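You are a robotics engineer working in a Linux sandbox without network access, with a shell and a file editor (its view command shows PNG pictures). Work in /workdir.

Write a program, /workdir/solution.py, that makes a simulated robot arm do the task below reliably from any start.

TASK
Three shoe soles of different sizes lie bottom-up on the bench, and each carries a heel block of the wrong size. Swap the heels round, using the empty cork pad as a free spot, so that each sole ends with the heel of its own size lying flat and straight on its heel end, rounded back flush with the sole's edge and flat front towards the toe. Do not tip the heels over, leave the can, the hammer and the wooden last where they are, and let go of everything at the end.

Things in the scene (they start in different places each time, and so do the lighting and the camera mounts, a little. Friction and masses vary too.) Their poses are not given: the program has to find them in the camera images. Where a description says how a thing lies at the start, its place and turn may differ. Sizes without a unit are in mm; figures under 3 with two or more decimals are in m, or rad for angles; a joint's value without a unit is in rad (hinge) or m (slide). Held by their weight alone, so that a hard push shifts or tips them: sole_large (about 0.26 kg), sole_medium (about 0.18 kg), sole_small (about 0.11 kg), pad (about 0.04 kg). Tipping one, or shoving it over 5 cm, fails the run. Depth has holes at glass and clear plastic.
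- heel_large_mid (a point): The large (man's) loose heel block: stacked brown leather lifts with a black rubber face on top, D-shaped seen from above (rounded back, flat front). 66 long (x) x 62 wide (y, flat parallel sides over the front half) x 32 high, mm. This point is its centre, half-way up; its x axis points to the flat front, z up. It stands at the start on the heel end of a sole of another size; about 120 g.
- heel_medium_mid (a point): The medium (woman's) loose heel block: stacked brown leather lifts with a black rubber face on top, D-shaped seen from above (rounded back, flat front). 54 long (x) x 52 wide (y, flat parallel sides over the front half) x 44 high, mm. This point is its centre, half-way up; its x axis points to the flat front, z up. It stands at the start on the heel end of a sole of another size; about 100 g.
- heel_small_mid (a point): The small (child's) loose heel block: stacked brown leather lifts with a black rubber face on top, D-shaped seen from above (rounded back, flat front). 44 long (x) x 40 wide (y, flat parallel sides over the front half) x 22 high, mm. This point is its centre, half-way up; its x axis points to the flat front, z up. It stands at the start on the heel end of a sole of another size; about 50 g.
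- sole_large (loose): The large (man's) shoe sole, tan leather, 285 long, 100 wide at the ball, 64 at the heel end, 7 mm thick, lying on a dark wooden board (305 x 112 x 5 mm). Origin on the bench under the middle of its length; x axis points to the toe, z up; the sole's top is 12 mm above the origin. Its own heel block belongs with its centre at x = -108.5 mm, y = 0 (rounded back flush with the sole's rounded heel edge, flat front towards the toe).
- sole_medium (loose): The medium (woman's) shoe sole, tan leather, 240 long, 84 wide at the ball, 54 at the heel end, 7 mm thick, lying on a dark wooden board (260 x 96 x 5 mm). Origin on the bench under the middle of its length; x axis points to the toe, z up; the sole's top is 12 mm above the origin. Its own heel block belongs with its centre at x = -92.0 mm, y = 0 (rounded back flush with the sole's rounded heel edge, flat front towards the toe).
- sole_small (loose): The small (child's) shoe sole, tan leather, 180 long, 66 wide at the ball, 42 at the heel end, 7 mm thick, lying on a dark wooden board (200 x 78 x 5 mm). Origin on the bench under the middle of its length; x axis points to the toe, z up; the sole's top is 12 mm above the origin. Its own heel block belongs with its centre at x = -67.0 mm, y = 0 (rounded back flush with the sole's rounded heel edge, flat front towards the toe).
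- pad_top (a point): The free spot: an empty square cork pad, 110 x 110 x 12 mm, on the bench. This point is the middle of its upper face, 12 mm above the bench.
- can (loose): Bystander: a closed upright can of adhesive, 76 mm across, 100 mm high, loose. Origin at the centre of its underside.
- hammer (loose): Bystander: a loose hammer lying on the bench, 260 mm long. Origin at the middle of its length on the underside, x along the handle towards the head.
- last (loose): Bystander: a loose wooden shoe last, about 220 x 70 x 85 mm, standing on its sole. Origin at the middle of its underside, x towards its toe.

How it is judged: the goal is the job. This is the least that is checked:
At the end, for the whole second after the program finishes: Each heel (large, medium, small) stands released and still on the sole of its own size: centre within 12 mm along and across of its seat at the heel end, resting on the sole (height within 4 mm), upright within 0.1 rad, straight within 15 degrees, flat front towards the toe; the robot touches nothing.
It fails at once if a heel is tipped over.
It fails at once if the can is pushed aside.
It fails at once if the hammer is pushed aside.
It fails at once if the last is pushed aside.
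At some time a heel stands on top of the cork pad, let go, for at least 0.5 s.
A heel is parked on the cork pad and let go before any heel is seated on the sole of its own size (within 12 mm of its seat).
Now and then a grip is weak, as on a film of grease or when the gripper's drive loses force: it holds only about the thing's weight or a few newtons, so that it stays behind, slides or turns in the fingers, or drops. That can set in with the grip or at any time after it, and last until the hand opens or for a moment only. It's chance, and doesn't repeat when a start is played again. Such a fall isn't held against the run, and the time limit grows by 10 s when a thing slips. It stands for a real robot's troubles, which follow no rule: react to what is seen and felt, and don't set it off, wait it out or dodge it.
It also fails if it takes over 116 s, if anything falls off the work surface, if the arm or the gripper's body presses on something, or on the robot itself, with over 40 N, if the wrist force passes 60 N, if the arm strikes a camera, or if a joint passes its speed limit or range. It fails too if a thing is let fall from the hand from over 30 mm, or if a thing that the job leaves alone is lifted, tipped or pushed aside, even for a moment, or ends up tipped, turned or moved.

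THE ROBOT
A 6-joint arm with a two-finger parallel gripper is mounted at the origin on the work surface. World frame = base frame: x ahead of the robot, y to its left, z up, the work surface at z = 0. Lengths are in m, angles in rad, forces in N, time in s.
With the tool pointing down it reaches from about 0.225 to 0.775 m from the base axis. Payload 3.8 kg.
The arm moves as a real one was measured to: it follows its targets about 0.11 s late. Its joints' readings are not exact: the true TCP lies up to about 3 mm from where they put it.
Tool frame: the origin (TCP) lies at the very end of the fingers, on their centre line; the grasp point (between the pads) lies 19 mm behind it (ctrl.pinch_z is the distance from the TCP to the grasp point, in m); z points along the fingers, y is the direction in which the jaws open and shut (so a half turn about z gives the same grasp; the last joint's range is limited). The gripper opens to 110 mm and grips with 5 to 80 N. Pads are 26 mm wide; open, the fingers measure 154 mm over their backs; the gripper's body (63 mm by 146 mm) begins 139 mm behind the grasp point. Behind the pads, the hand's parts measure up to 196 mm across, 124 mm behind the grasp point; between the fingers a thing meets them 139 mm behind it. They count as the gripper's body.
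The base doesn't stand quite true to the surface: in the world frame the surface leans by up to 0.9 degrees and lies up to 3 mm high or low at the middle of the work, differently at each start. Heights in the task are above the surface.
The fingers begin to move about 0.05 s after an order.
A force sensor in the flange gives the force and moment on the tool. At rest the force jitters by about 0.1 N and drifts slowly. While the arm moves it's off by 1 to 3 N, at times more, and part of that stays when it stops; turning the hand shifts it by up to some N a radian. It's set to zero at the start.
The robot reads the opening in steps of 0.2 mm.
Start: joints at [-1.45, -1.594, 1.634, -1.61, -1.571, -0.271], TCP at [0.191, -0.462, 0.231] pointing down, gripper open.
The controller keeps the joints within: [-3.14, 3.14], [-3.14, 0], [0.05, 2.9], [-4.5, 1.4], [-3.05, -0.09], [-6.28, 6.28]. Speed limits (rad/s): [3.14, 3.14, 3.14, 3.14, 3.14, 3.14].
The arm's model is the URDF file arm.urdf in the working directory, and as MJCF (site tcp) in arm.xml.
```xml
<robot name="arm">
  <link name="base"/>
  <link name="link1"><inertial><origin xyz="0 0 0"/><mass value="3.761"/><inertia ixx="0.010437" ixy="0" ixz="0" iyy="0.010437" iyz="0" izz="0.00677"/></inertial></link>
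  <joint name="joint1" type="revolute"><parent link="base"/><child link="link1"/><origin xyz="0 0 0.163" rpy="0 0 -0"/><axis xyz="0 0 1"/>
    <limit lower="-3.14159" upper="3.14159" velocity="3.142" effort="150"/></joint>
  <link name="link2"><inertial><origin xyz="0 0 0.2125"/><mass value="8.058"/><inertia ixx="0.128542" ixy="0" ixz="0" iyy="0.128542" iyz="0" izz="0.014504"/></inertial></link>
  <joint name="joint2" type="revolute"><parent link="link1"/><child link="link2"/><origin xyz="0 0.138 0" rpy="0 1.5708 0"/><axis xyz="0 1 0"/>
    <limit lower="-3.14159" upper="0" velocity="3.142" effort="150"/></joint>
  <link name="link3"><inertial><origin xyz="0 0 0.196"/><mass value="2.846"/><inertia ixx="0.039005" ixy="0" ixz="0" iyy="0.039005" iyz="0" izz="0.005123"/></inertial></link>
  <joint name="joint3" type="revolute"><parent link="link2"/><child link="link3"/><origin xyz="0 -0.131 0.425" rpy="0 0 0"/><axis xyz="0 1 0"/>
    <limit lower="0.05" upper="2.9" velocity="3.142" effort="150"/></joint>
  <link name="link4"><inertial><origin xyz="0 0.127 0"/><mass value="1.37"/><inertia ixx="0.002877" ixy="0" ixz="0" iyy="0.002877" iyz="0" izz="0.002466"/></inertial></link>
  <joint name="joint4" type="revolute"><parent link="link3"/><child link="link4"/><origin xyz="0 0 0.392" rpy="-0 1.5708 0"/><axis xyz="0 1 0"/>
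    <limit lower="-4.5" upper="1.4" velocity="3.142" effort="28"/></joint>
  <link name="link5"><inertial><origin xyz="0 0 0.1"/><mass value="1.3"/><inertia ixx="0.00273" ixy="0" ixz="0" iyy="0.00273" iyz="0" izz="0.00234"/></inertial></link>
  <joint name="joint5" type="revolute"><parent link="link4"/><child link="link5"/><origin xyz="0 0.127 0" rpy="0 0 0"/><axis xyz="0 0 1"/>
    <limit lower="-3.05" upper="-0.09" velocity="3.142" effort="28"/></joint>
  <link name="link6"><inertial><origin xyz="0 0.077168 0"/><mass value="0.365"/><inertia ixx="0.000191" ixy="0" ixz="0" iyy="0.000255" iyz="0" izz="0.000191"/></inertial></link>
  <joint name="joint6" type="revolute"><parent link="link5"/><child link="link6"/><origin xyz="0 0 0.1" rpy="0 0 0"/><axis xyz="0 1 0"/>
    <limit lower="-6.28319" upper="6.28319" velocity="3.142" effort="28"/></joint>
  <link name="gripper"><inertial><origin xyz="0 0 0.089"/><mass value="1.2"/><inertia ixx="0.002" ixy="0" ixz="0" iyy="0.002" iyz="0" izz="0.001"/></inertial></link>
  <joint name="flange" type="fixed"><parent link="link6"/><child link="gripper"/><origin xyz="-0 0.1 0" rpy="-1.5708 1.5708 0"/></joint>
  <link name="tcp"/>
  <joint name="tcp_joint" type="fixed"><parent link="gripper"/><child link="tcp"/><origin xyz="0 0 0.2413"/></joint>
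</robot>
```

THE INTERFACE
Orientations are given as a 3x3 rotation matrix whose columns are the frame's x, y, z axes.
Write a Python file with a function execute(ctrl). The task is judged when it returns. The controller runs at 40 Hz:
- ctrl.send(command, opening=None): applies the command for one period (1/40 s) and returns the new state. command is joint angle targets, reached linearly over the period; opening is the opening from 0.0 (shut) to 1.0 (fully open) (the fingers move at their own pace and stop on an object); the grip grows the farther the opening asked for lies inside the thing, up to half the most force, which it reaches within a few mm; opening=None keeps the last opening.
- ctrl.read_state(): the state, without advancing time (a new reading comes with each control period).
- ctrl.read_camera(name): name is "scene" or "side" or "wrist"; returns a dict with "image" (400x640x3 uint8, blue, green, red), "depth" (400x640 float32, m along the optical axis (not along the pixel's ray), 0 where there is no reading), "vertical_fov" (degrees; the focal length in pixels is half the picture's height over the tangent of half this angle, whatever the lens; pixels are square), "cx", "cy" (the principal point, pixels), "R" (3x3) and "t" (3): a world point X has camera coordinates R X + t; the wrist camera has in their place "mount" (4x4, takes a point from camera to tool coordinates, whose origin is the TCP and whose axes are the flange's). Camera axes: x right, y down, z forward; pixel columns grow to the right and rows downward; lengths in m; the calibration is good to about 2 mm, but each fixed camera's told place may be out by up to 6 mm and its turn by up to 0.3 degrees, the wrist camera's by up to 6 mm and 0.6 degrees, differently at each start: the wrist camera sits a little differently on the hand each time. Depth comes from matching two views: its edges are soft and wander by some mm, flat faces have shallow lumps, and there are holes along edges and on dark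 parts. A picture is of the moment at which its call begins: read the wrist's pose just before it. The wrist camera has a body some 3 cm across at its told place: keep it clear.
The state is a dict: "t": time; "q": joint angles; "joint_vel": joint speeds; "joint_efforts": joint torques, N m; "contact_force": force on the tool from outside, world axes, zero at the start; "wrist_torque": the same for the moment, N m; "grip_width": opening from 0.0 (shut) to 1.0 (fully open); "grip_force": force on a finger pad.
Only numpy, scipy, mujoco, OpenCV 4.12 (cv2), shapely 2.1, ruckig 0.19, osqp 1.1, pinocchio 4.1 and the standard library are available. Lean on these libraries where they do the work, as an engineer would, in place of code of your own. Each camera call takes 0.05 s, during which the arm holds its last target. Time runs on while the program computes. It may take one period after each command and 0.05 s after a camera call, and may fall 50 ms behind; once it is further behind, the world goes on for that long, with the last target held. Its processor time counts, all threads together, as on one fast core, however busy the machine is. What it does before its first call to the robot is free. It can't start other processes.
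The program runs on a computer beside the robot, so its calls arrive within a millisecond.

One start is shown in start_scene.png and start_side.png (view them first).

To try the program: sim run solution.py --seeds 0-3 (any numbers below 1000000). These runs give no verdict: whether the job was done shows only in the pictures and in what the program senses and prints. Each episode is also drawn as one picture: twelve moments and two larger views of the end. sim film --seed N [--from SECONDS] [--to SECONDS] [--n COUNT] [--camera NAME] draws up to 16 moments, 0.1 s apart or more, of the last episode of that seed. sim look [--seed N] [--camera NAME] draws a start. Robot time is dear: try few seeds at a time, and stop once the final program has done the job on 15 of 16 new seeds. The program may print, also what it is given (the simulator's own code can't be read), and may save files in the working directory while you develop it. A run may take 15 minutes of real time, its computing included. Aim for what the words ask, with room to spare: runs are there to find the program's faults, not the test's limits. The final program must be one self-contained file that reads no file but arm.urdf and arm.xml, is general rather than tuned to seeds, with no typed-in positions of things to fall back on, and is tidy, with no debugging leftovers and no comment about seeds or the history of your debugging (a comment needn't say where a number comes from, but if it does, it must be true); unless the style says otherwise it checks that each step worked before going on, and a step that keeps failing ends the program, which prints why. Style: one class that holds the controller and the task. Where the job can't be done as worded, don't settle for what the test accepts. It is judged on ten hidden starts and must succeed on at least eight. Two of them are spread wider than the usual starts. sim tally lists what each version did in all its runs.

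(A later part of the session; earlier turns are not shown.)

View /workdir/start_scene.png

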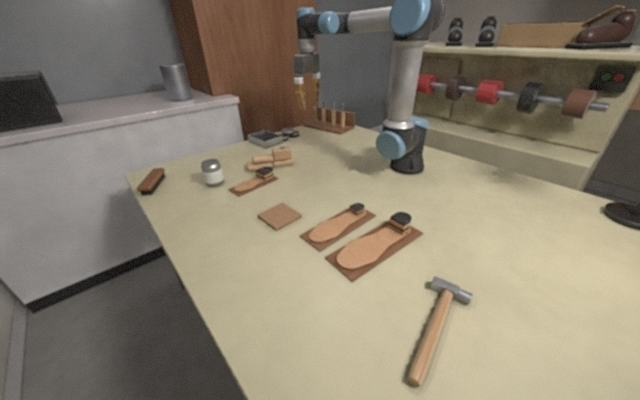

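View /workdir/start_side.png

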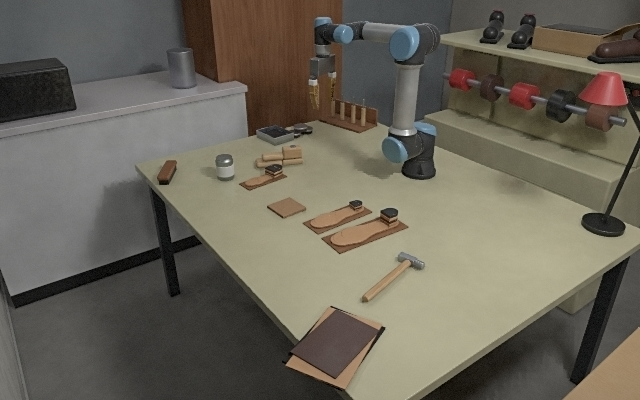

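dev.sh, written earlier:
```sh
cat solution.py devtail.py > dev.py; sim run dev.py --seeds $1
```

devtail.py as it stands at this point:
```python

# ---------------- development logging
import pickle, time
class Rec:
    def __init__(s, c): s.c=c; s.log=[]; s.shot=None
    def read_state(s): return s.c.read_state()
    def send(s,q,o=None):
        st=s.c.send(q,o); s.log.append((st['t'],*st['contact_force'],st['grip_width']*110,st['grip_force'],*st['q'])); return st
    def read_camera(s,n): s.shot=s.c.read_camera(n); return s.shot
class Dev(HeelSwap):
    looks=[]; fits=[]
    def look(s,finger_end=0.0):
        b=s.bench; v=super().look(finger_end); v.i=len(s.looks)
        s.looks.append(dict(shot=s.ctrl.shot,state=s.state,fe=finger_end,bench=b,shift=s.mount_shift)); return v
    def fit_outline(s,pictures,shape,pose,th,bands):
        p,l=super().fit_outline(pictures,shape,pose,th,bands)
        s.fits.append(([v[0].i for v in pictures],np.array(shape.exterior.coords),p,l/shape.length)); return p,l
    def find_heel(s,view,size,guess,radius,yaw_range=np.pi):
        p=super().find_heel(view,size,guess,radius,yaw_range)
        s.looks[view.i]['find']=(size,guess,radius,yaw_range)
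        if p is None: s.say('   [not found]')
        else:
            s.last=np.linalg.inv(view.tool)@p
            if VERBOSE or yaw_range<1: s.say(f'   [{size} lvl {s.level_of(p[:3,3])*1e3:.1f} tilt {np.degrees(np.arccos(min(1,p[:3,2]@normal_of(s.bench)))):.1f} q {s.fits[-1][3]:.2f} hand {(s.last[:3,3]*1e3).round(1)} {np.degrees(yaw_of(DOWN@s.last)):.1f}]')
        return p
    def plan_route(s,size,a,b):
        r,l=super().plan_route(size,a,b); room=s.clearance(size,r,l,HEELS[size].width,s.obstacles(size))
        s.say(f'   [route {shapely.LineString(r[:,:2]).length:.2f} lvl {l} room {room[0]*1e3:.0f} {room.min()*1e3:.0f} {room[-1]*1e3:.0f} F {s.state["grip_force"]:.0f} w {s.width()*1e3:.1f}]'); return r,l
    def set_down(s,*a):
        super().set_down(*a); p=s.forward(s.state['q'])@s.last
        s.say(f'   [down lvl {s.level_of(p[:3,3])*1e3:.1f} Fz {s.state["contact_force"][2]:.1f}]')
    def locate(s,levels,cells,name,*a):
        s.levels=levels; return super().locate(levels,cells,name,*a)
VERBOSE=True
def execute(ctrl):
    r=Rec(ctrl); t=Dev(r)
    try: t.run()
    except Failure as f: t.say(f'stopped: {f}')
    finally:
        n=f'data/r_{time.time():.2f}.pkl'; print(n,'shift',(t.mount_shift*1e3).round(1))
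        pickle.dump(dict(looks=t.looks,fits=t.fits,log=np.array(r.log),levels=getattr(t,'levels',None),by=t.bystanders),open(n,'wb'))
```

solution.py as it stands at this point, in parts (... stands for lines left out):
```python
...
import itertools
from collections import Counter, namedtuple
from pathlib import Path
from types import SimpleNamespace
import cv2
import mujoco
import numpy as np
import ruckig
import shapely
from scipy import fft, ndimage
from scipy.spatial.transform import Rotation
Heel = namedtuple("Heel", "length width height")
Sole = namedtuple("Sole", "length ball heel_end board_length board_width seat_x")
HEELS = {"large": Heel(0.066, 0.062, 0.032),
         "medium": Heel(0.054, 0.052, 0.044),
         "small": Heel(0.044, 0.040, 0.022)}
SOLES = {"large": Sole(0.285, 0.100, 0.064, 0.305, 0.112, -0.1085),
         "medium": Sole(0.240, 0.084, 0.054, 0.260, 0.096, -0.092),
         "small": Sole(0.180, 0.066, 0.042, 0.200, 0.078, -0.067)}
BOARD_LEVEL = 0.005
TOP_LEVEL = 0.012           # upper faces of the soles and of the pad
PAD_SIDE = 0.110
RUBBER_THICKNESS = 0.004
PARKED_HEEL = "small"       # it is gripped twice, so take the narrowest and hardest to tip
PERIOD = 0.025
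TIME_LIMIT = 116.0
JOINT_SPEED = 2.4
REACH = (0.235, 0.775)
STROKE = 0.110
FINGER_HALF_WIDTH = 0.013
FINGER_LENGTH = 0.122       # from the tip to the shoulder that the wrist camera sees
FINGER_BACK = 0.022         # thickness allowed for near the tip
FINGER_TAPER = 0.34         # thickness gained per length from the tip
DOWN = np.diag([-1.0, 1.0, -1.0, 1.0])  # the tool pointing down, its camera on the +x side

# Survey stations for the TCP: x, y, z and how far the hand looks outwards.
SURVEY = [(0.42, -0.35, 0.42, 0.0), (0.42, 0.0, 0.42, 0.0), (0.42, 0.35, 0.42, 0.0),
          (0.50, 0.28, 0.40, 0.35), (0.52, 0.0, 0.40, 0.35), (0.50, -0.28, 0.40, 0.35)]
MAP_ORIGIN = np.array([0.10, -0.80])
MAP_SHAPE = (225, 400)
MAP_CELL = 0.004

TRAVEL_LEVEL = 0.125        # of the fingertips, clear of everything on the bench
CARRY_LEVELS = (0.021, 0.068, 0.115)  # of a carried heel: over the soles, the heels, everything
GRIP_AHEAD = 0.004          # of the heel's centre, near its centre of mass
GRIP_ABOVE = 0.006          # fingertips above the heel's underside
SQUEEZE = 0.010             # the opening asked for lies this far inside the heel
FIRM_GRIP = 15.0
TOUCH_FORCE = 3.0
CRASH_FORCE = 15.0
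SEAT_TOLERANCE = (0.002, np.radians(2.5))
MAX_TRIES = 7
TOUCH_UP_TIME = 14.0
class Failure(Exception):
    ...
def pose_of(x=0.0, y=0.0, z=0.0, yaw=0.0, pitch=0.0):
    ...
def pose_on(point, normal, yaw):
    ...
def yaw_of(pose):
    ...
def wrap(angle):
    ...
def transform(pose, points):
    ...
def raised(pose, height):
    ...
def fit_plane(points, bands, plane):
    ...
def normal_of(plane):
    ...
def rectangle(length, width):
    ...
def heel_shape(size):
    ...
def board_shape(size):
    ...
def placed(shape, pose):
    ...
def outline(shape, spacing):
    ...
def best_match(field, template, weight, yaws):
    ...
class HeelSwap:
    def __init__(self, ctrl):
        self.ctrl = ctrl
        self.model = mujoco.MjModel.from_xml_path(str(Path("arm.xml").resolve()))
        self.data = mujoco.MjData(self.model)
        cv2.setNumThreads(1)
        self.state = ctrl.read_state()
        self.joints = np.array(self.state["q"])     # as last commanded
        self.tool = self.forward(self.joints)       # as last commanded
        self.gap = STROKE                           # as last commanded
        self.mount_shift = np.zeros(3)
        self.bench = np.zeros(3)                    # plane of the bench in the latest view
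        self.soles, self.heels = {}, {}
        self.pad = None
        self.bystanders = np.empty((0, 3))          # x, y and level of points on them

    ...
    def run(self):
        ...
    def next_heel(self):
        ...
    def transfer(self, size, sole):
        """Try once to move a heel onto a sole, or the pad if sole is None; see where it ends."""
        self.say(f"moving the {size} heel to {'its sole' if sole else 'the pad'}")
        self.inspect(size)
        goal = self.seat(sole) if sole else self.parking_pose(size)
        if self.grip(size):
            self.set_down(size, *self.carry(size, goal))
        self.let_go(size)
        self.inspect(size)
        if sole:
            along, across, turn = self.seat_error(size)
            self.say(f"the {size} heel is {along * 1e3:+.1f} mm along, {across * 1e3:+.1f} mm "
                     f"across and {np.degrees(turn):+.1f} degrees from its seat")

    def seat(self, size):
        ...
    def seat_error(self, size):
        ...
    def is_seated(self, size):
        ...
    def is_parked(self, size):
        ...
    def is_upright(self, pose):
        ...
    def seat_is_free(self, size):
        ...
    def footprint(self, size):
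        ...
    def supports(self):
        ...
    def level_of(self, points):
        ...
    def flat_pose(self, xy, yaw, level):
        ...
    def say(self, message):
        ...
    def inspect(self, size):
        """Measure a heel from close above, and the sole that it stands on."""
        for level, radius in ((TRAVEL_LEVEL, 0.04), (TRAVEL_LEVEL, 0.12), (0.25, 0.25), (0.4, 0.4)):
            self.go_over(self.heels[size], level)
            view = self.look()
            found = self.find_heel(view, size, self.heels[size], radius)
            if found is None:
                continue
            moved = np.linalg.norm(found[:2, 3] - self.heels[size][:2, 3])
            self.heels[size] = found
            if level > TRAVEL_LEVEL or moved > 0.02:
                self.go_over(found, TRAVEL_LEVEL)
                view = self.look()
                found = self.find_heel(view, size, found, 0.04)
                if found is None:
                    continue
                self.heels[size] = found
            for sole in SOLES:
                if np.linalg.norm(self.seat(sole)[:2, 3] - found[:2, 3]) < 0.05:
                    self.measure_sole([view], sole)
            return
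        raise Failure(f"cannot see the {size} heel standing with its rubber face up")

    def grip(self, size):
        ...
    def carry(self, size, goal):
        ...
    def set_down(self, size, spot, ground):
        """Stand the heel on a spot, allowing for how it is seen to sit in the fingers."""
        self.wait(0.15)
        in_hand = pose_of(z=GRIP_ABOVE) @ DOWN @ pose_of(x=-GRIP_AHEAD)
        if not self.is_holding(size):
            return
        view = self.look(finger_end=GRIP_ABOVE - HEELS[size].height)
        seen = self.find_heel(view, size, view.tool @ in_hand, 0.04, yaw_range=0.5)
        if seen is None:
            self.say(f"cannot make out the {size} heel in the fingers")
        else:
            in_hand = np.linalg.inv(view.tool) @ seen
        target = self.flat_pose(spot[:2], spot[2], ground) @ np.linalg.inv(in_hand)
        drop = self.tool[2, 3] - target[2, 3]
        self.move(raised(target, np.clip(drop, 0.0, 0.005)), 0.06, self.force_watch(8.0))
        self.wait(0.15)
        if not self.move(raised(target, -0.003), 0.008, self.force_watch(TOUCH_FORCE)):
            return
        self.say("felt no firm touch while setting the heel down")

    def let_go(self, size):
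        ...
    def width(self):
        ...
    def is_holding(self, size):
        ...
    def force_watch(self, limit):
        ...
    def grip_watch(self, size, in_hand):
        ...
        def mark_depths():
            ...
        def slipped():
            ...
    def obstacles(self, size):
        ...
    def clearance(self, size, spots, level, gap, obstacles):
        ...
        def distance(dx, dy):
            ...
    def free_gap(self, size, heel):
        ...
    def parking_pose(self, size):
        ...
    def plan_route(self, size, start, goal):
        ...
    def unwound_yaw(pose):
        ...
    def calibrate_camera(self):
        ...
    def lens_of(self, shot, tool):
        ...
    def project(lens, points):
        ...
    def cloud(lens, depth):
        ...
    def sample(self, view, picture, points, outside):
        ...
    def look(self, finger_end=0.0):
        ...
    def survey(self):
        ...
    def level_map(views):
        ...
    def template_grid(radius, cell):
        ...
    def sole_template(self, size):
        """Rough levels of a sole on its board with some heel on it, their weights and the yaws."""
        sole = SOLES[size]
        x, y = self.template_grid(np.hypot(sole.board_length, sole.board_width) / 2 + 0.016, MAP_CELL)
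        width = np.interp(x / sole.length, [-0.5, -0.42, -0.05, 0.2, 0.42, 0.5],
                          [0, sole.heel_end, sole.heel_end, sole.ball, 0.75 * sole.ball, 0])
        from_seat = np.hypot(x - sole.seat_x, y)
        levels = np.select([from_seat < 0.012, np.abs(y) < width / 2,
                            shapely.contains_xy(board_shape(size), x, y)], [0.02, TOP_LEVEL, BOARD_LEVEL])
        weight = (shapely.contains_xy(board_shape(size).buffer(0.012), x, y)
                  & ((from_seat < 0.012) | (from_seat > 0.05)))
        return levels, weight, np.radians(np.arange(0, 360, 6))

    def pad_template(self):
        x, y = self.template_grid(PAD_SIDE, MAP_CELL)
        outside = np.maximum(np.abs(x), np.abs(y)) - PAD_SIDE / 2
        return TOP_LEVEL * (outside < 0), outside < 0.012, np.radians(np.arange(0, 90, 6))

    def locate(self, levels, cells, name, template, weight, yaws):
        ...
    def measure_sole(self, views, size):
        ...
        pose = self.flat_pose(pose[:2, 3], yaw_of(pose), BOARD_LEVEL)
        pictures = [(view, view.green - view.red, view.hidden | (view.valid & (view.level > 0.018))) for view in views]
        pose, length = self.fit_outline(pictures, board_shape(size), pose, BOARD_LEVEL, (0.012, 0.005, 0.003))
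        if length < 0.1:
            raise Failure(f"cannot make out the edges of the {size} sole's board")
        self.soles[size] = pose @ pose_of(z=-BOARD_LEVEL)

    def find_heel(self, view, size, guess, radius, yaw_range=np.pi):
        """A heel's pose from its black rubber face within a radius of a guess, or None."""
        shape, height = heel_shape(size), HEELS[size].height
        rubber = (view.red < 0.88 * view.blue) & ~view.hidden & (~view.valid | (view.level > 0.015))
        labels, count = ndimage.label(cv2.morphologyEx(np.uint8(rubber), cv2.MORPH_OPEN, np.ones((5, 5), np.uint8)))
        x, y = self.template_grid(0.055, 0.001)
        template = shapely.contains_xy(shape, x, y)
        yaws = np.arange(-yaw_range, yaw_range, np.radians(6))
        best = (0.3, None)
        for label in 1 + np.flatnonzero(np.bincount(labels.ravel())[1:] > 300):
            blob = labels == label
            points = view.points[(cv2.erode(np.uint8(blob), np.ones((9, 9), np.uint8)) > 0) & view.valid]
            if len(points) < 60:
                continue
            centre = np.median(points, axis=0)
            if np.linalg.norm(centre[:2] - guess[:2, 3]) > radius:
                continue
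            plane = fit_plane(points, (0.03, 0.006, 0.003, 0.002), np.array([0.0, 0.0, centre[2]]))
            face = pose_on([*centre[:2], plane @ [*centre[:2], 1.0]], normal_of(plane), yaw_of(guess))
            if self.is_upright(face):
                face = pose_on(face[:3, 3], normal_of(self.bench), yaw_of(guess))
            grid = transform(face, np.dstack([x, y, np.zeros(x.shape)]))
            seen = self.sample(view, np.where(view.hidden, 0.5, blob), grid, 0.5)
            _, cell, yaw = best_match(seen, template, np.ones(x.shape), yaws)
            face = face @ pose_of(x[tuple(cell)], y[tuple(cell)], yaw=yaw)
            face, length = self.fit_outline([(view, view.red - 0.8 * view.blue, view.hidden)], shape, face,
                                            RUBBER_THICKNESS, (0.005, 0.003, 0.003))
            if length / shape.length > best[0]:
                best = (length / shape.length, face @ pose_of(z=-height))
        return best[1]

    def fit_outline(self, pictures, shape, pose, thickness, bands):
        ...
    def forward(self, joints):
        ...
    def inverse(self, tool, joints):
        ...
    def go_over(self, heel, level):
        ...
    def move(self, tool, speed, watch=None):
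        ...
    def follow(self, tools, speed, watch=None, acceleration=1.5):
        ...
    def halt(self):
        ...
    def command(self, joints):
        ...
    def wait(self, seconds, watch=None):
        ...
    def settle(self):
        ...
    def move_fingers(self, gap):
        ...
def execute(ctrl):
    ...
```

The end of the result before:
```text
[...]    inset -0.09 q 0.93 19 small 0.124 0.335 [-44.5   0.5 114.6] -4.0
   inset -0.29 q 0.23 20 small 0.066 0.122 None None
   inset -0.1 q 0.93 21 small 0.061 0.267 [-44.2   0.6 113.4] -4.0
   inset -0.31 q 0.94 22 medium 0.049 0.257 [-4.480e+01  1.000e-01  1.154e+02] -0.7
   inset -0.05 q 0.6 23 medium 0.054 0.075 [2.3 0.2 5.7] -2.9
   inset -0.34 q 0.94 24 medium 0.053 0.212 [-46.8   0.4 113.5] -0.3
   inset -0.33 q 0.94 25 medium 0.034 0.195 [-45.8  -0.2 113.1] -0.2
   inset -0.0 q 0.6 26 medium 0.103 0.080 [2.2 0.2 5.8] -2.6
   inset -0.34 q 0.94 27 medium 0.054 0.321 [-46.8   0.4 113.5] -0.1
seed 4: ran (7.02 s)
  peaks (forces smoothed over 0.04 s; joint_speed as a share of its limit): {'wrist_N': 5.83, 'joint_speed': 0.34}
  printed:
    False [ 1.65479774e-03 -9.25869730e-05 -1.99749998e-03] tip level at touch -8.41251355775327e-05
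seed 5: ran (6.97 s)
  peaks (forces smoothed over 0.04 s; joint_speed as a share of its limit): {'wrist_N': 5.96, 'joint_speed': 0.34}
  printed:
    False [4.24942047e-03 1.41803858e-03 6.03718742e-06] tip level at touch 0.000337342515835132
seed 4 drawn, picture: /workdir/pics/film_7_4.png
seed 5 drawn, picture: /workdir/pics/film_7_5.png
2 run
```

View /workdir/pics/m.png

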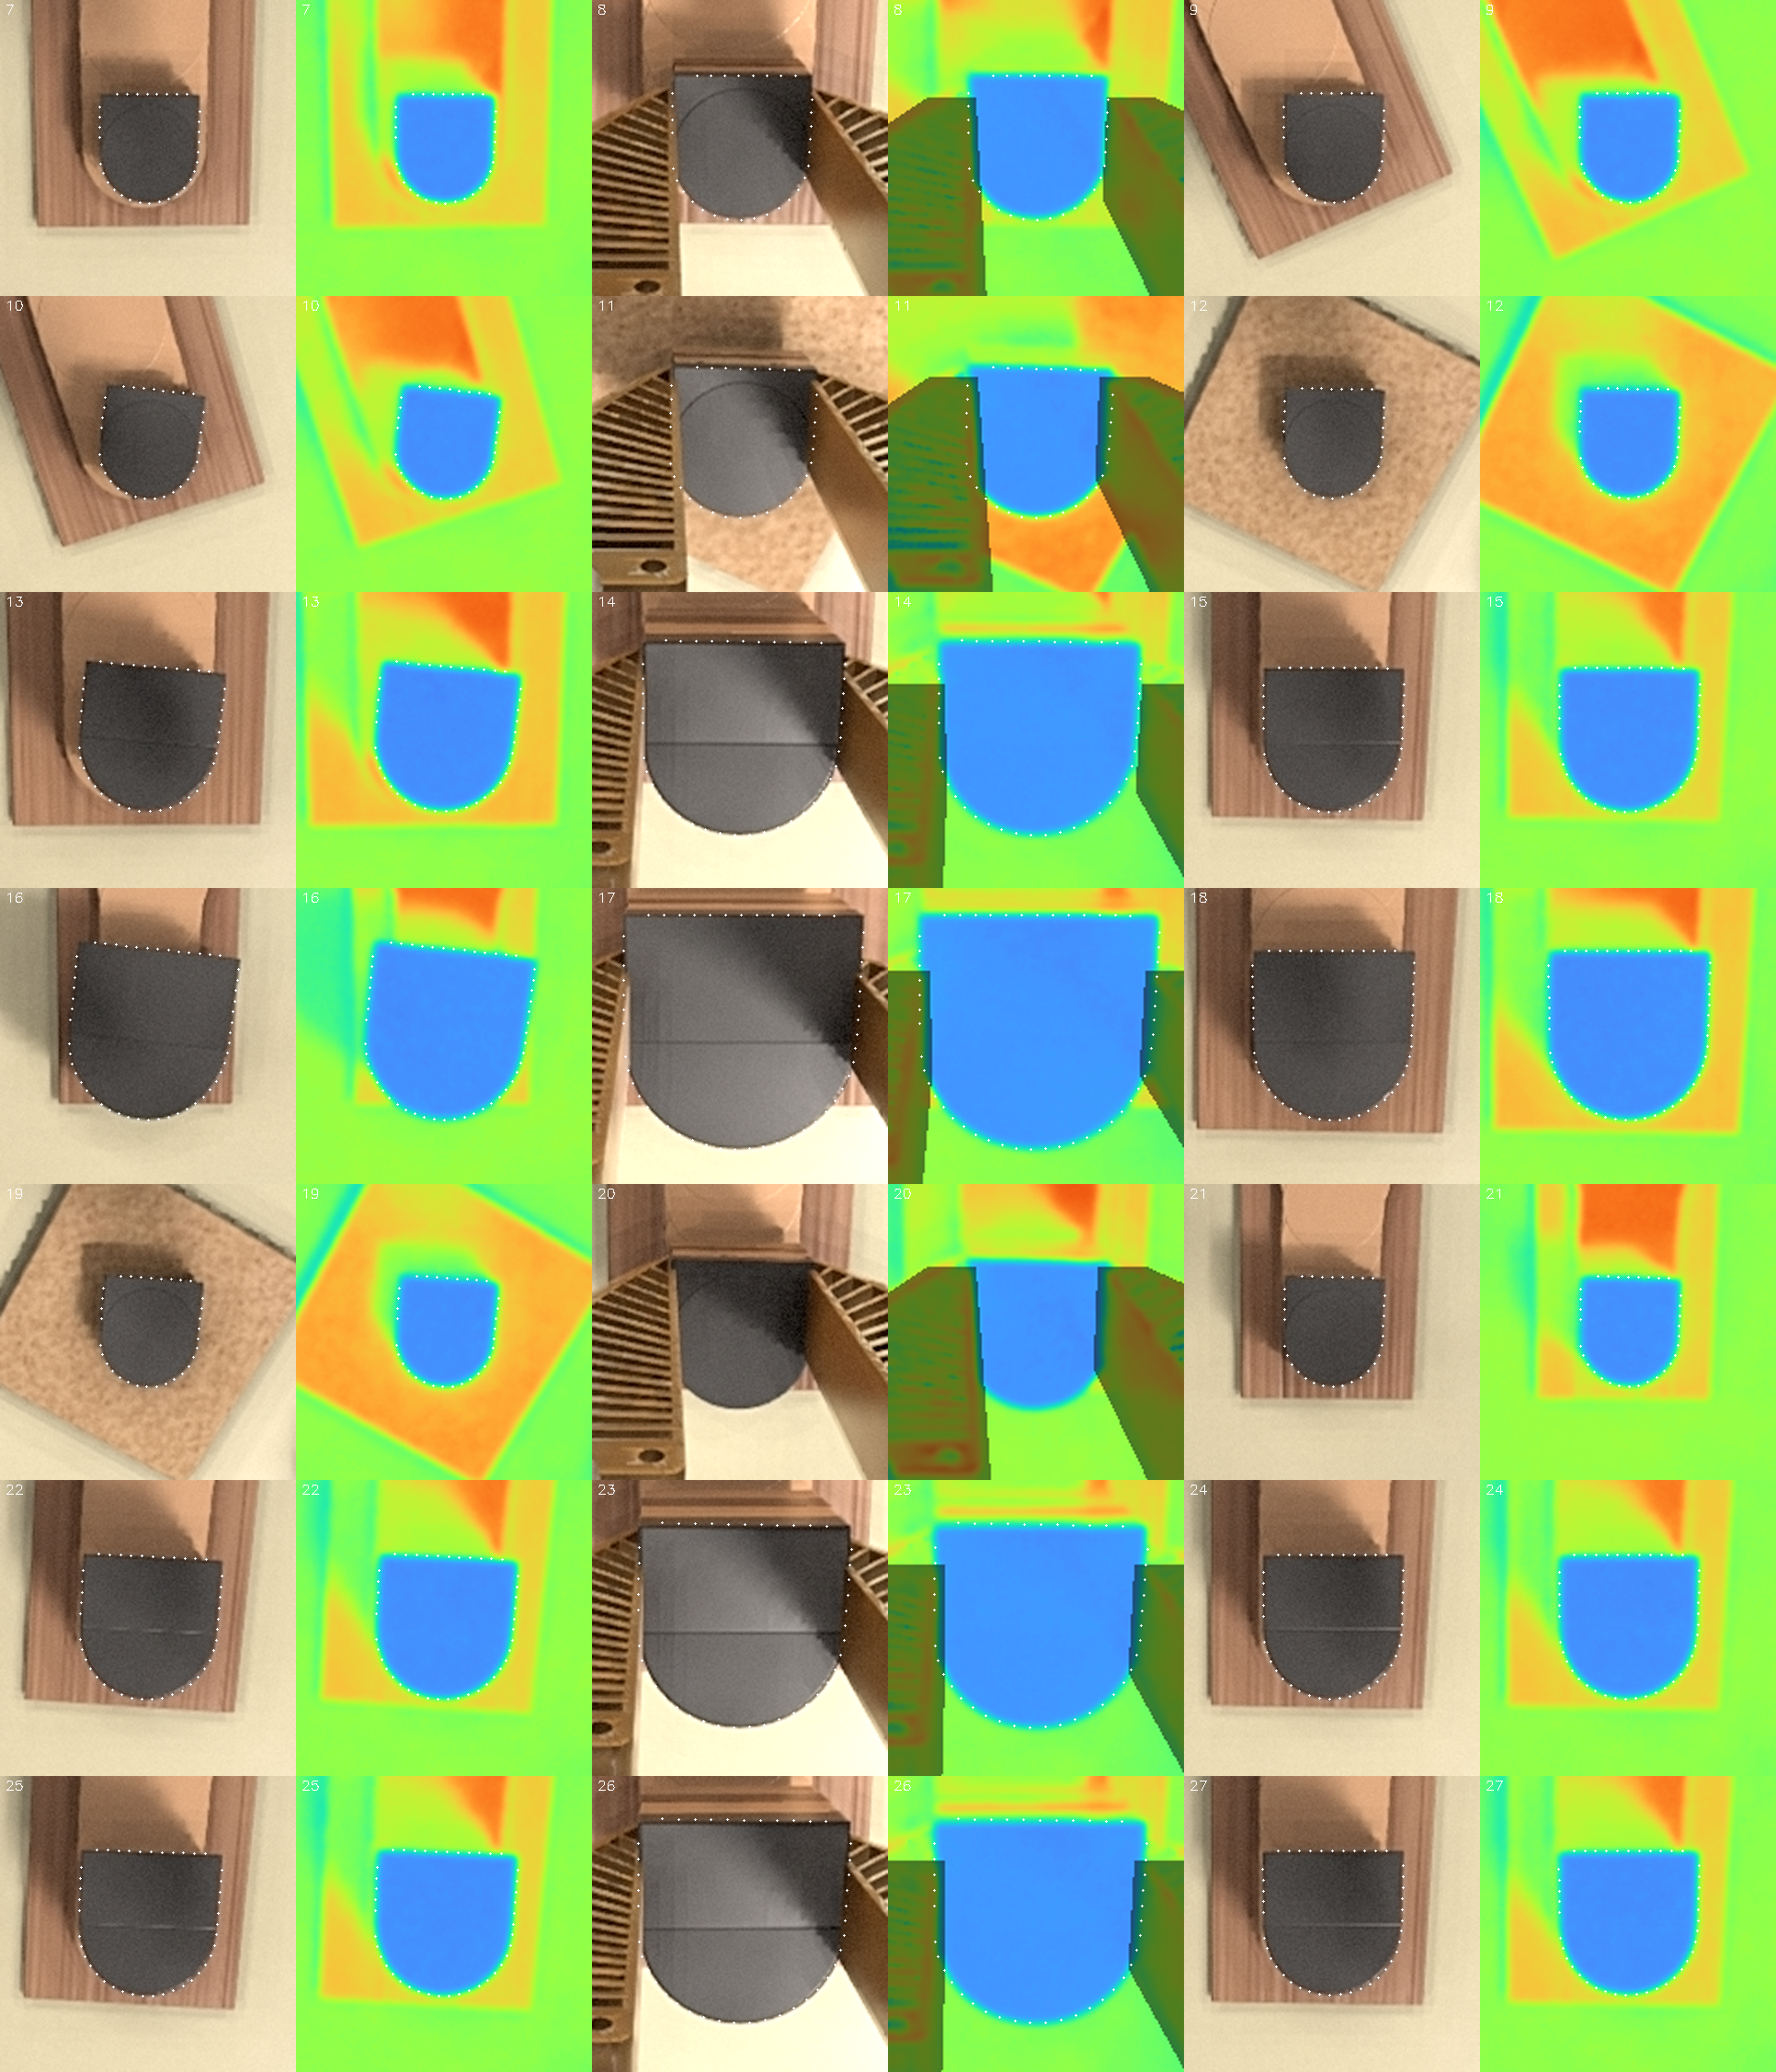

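```bash
cd /workdir; python - <<'E'
s=open('solution.py').read()
def rep(a,b):
    global s
    assert s.count(a)==1,(s.count(a),a); s=s.replace(a,b)
rep("0.04, yaw_range=0.5)","0.04, yaws=[0.0])")
rep("radius, yaw_range=np.pi):","radius, yaws=ALL_YAWS):")
rep("        yaws = np.arange(-yaw_range, yaw_range, np.radians(6))\n","")
rep("MAP_CELL = 0.004\n","MAP_CELL = 0.004\nALL_YAWS = np.radians(np.arange(0, 360, 6))\n")
rep("return levels, weight, np.radians(np.arange(0, 360, 6))","return levels, weight, ALL_YAWS")
rep("np.radians(np.arange(0, 90, 6))","ALL_YAWS[ALL_YAWS < np.pi / 2]")
rep('''        self.inspect(size)
        goal =''','''        if self.just_seen != size:
            self.inspect(size)
        goal =''')
rep('''                    self.measure_sole([view], sole)
''','''                    self.measure_sole([view], sole)
            self.just_seen = size
''')
rep("        self.pad = None\n","        self.pad = None\n        self.just_seen = None                       # the heel that the hand waits over\n")
open('solution.py','w').write(s)
E
sed -i 's/yaw_range=np.pi/yaw_range=ALL_YAWS/; s/yaw_range<1/len(yaw_range)==1/; s/^VERBOSE=True/VERBOSE=False/; s/yaw_range/yaws/g' devtail.py; sh dev.sh 0-3; sh dev.sh 10
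```

```text
seed 0: ran (59.62 s, 0.59 s of it while the program computed)
  peaks (forces smoothed over 0.04 s; joint_speed as a share of its limit): {'wrist_N': 8.99, 'joint_speed': 0.44}
  printed:
       8.0 s  the large sole carries the medium heel
       8.0 s  the medium sole carries the small heel
       8.0 s  the small sole carries the large heel
       8.0 s  moving the small heel to the pad
      12.0 s     [route 0.55 lvl 0.021 room 58 29 134 F 40 w 37.7]
      16.0 s     [not found]
      16.0 s  cannot make out the small heel in the fingers
      17.4 s     [down lvl -95.3 Fz 2.0]
      19.9 s  moving the medium heel to its sole
      23.5 s     [route 0.20 lvl 0.021 room 139 48 48 F 40 w 49.9]
      25.7 s     [not found]
      25.7 s  cannot make out the medium heel in the fingers
      27.1 s     [down lvl -94.1 Fz 1.7]
      29.6 s  the medium heel is +0.2 mm along, +2.0 mm across and +0.1 degrees from its seat
      29.6 s  moving the large heel to its sole
      34.0 s     [route 0.47 lvl 0.021 room 139 53 117 F 40 w 59.7]
      37.5 s     [large lvl 17.6 tilt 0.0 q 0.65 hand [3.6 0.3 6.4] 0.6]
      38.9 s     [down lvl 11.6 Fz 2.2]
      41.4 s  the large heel is -0.2 mm along, +1.5 mm across and -0.7 degrees from its seat
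      41.4 s  moving the small heel to its sole
      44.8 s     [route 0.26 lvl 0.021 room 130 130 151 F 40 w 37.7]
      47.3 s     [not found]
      47.3 s  cannot make out the small heel in the fingers
      48.7 s     [down lvl -96.4 Fz 2.3]
      51.2 s  the small heel is +0.5 mm along, +2.3 mm across and -0.5 degrees from its seat
      51.2 s  moving the small heel to its sole
      53.4 s     [route 0.00 lvl 0.021 room 148 148 151 F 40 w 37.7]
      54.4 s     [not found]
      54.4 s  cannot make out the small heel in the fingers
      55.8 s     [down lvl -94.9 Fz 1.2]
      58.3 s  the small heel is +0.2 mm along, +1.9 mm across and +0.9 degrees from its seat
      58.3 s  all three heels are seated
    data/r_1799218773.52.pkl shift [-3.4  1.5  4.4]
seed 1: ran (47.6 s, 0.45 s of it while the program computed)
  peaks (forces smoothed over 0.04 s; joint_speed as a share of its limit): {'wrist_N': 25.92, 'joint_speed': 0.54}
  printed:
       7.9 s  the large sole carries the medium heel
       7.9 s  the medium sole carries the small heel
       7.9 s  the small sole carries the large heel
       7.9 s  moving the small heel to the pad
      10.1 s     [not found]
      10.5 s     [not found]
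      11.5 s     [not found]
      15.7 s  the fingers met something on the way down
      18.7 s  moving the small heel to the pad
      20.2 s  the fingers met something on the way down
      24.0 s     [not found]
      25.2 s     [not found]
      27.2 s     [not found]
      29.9 s  moving the small heel to the pad
      31.4 s  the fingers met something on the way down
      34.6 s     [not found]
      35.0 s     [not found]
      37.0 s     [not found]
      39.6 s  moving the small heel to the pad
      42.8 s  the fingers met something on the way down
      44.8 s     [not found]
      45.2 s     [not found]
      46.2 s  stopped: the arm cannot reach [0.368 0.468 0.128]
    data/r_1799218683.56.pkl shift [-2.6 -4.2  3.2]
seed 2: ran (65.88 s, 0.62 s of it while the program computed)
  peaks (forces smoothed over 0.04 s; joint_speed as a share of its limit): {'wrist_N': 5.14, 'joint_speed': 0.44}
  printed:
       7.9 s  the large sole carries the medium heel
       7.9 s  the medium sole carries the small heel
       7.9 s  the small sole carries the large heel
       7.9 s  moving the small heel to the pad
      12.3 s  the grip is weak, 2 N
      14.8 s  moving the small heel to the pad
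      17.1 s     [route 0.55 lvl 0.021 room 78 44 46 F 40 w 36.8]
      21.1 s     [not found]
      21.1 s  cannot make out the small heel in the fingers
      22.5 s     [down lvl -95.3 Fz 2.0]
      25.0 s  moving the medium heel to its sole
      28.5 s     [route 0.15 lvl 0.021 room 145 123 123 F 40 w 49.9]
      30.6 s     [medium lvl 19.8 tilt 0.0 q 0.51 hand [3.7 0.1 6.3] 1.2]
      31.9 s     [down lvl 11.5 Fz 2.7]
      34.5 s  the medium heel is +0.1 mm along, -0.5 mm across and -1.1 degrees from its seat
      34.5 s  moving the large heel to its sole
      37.9 s     [route 0.41 lvl 0.021 room 80 40 73 F 19 w 60.5]
      41.2 s     [large lvl 23.0 tilt 0.0 q 0.65 hand [ 4.  -0.1  6.3] -0.1]
      42.6 s     [down lvl 11.3 Fz 1.6]
      45.1 s  the large heel is -0.2 mm along, -0.2 mm across and -0.0 degrees from its seat
      45.1 s  moving the small heel to its sole
      48.5 s     [route 0.78 lvl 0.021 room 46 31 89 F 40 w 36.8]
      49.2 s  the small heel moved in the fingers
      49.4 s     [small lvl 17.4 tilt 5.6 q 0.36 hand [2.6 2.6 9.7] 0.2]
      50.8 s     [down lvl 11.9 Fz 2.1]
      53.4 s  the small heel is +68.0 mm along, -526.3 mm across and -1.0 degrees from its seat
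      53.4 s  moving the small heel to its sole
      55.6 s     [route 0.78 lvl 0.021 room 43 32 89 F 40 w 36.8]
      60.7 s     [not found]
      60.7 s  cannot make out the small heel in the fingers
      62.0 s     [down lvl -95.2 Fz 2.0]
      64.5 s  the small heel is +0.3 mm along, -0.4 mm across and +0.3 degrees from its seat
      64.5 s  all three heels are seated
    data/r_1799218820.80.pkl shift [-4.5  0.8  1.1]
seed 3: ran (53.87 s, 0.54 s of it while the program computed)
  peaks (forces smoothed over 0.04 s; joint_speed as a share of its limit): {'wrist_N': 9.45, 'joint_speed': 0.44}
  printed:
       7.9 s  the large sole carries the medium heel
       7.9 s  the medium sole carries the small heel
       7.9 s  the small sole carries the large heel
       7.9 s  moving the small heel to the pad
      12.3 s     [route 0.49 lvl 0.021 room 104 35 80 F 40 w 37.7]
      16.0 s     [not found]
      16.0 s  cannot make out the small heel in the fingers
      17.3 s     [down lvl -96.9 Fz 0.7]
      19.8 s  moving the medium heel to its sole
      23.4 s     [route 0.17 lvl 0.021 room 179 106 106 F 40 w 49.9]
      25.5 s     [medium lvl 21.8 tilt 0.0 q 0.59 hand [2.9 0.5 5.7] -0.7]
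      26.9 s     [down lvl 11.9 Fz 4.5]
      29.4 s  the medium heel is -0.6 mm along, +0.4 mm across and +1.2 degrees from its seat
      29.4 s  moving the large heel to its sole
      32.8 s     [route 0.49 lvl 0.021 room 105 19 88 F 40 w 59.7]
      36.5 s     [large lvl 20.0 tilt 0.0 q 0.65 hand [4.  0.3 5.8] 0.1]
      37.9 s     [down lvl 11.8 Fz 1.8]
      40.4 s  the large heel is -0.1 mm along, +1.0 mm across and -0.1 degrees from its seat
      40.4 s  moving the small heel to its sole
      43.8 s     [route 0.72 lvl 0.021 room 82 20 112 F 40 w 37.7]
      48.6 s     [small lvl 23.4 tilt 0.0 q 0.45 hand [3.7 0.3 5.6] 0.0]
      50.0 s     [down lvl 12.0 Fz 1.4]
      52.5 s  the small heel is -0.1 mm along, +0.9 mm across and -0.2 degrees from its seat
      52.5 s  all three heels are seated
    data/r_1799218746.42.pkl shift [-0.1  0.   4.7]
seed 0 drawn, picture: /workdir/pics/film_11_0.png
seed 1 drawn, picture: /workdir/pics/film_11_1.png
seed 2 drawn, picture: /workdir/pics/film_11_2.png
seed 3 drawn, picture: /workdir/pics/film_11_3.png
4 run
seed 10: ran (92.62 s, 0.67 s of it while the program computed)
  peaks (forces smoothed over 0.04 s; joint_speed as a share of its limit): {'wrist_N': 6.81, 'joint_speed': 0.44}
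  printed:
       7.9 s  the large sole carries the medium heel
       7.9 s  the medium sole carries the small heel
       7.9 s  the small sole carries the large heel
       7.9 s  moving the small heel to the pad
      12.1 s     [route 0.29 lvl 0.021 room 154 71 71 F 40 w 37.7]
      14.8 s     [small lvl 21.5 tilt 0.0 q 0.46 hand [4.1 0.4 6.2] 0.1]
      16.2 s     [down lvl 11.8 Fz 1.2]
      18.7 s  moving the medium heel to its sole
      22.7 s     [route 0.25 lvl 0.021 room 146 146 220 F 40 w 49.9]
      25.3 s     [medium lvl 20.7 tilt 0.0 q 0.59 hand [3.2 0.3 6.2] 2.7]
      26.7 s     [down lvl 11.6 Fz 2.0]
      29.2 s  the medium heel is -0.4 mm along, +1.4 mm across and -2.9 degrees from its seat
      29.2 s  moving the large heel to its sole
      33.0 s     [route 0.22 lvl 0.021 room 59 59 150 F 40 w 59.7]
      35.3 s     [large lvl 22.5 tilt 0.0 q 0.65 hand [4.  0.4 6. ] 0.4]
      36.7 s     [down lvl 11.7 Fz 3.2]
      39.2 s  the large heel is +0.0 mm along, +1.1 mm across and -0.4 degrees from its seat
      39.2 s  moving the small heel to its sole
      43.2 s     [route 0.85 lvl 0.021 room 70 26 67 F 40 w 37.7]
      48.7 s     [not found]
      48.7 s  cannot make out the small heel in the fingers
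      50.0 s     [down lvl -95.7 Fz 2.7]
      52.5 s  the small heel is -0.1 mm along, +1.7 mm across and +0.2 degrees from its seat
      52.5 s  moving the medium heel to its sole
      56.4 s     [route 0.00 lvl 0.021 room 141 140 140 F 40 w 49.9]
      57.5 s     [medium lvl 20.8 tilt 0.0 q 0.56 hand [3.4 0.6 6.1] 3.1]
      58.9 s     [down lvl 11.6 Fz 1.6]
      61.4 s  the medium heel is -0.3 mm along, +1.2 mm across and -3.1 degrees from its seat
      61.4 s  moving the medium heel to its sole
      63.8 s     [route 0.00 lvl 0.021 room 140 140 140 F 40 w 49.9]
      64.9 s     [medium lvl 20.8 tilt 0.0 q 0.57 hand [3.3 0.3 6.1] 2.9]
      66.3 s     [down lvl 11.6 Fz 2.9]
      68.8 s  the medium heel is -0.3 mm along, +1.3 mm across and -3.1 degrees from its seat
      68.8 s  moving the medium heel to its sole
      71.2 s     [route 0.00 lvl 0.021 room 140 140 140 F 40 w 49.9]
      72.3 s     [medium lvl 20.9 tilt 0.0 q 0.57 hand [3.3 0.5 6.1] 3.0]
      73.8 s     [down lvl 11.6 Fz 2.5]
      76.3 s  the medium heel is -0.3 mm along, +1.0 mm across and -3.0 degrees from its seat
      76.3 s  moving the medium heel to its sole
      78.7 s     [route 0.00 lvl 0.021 room 140 140 140 F 40 w 49.9]
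      79.8 s     [medium lvl 20.8 tilt 0.0 q 0.55 hand [3.4 0.5 6.2] 2.9]
      81.2 s     [down lvl 11.6 Fz 2.0]
      83.8 s  the medium heel is -0.3 mm along, +1.1 mm across and -2.9 degrees from its seat
      83.8 s  moving the medium heel to its sole
      86.2 s     [route 0.00 lvl 0.021 room 140 140 140 F 40 w 49.9]
      87.3 s     [medium lvl 20.8 tilt 0.0 q 0.58 hand [3.3 0.4 6.1] 2.4]
      88.7 s     [down lvl 11.6 Fz 2.5]
      91.3 s  the medium heel is -0.4 mm along, +1.1 mm across and -2.3 degrees from its seat
      91.3 s  all three heels are seated
    data/r_1799219193.54.pkl shift [-3.3 -3.9 -1.1]
seed 10 drawn, picture: /workdir/pics/film_12_10.png
1 run
```

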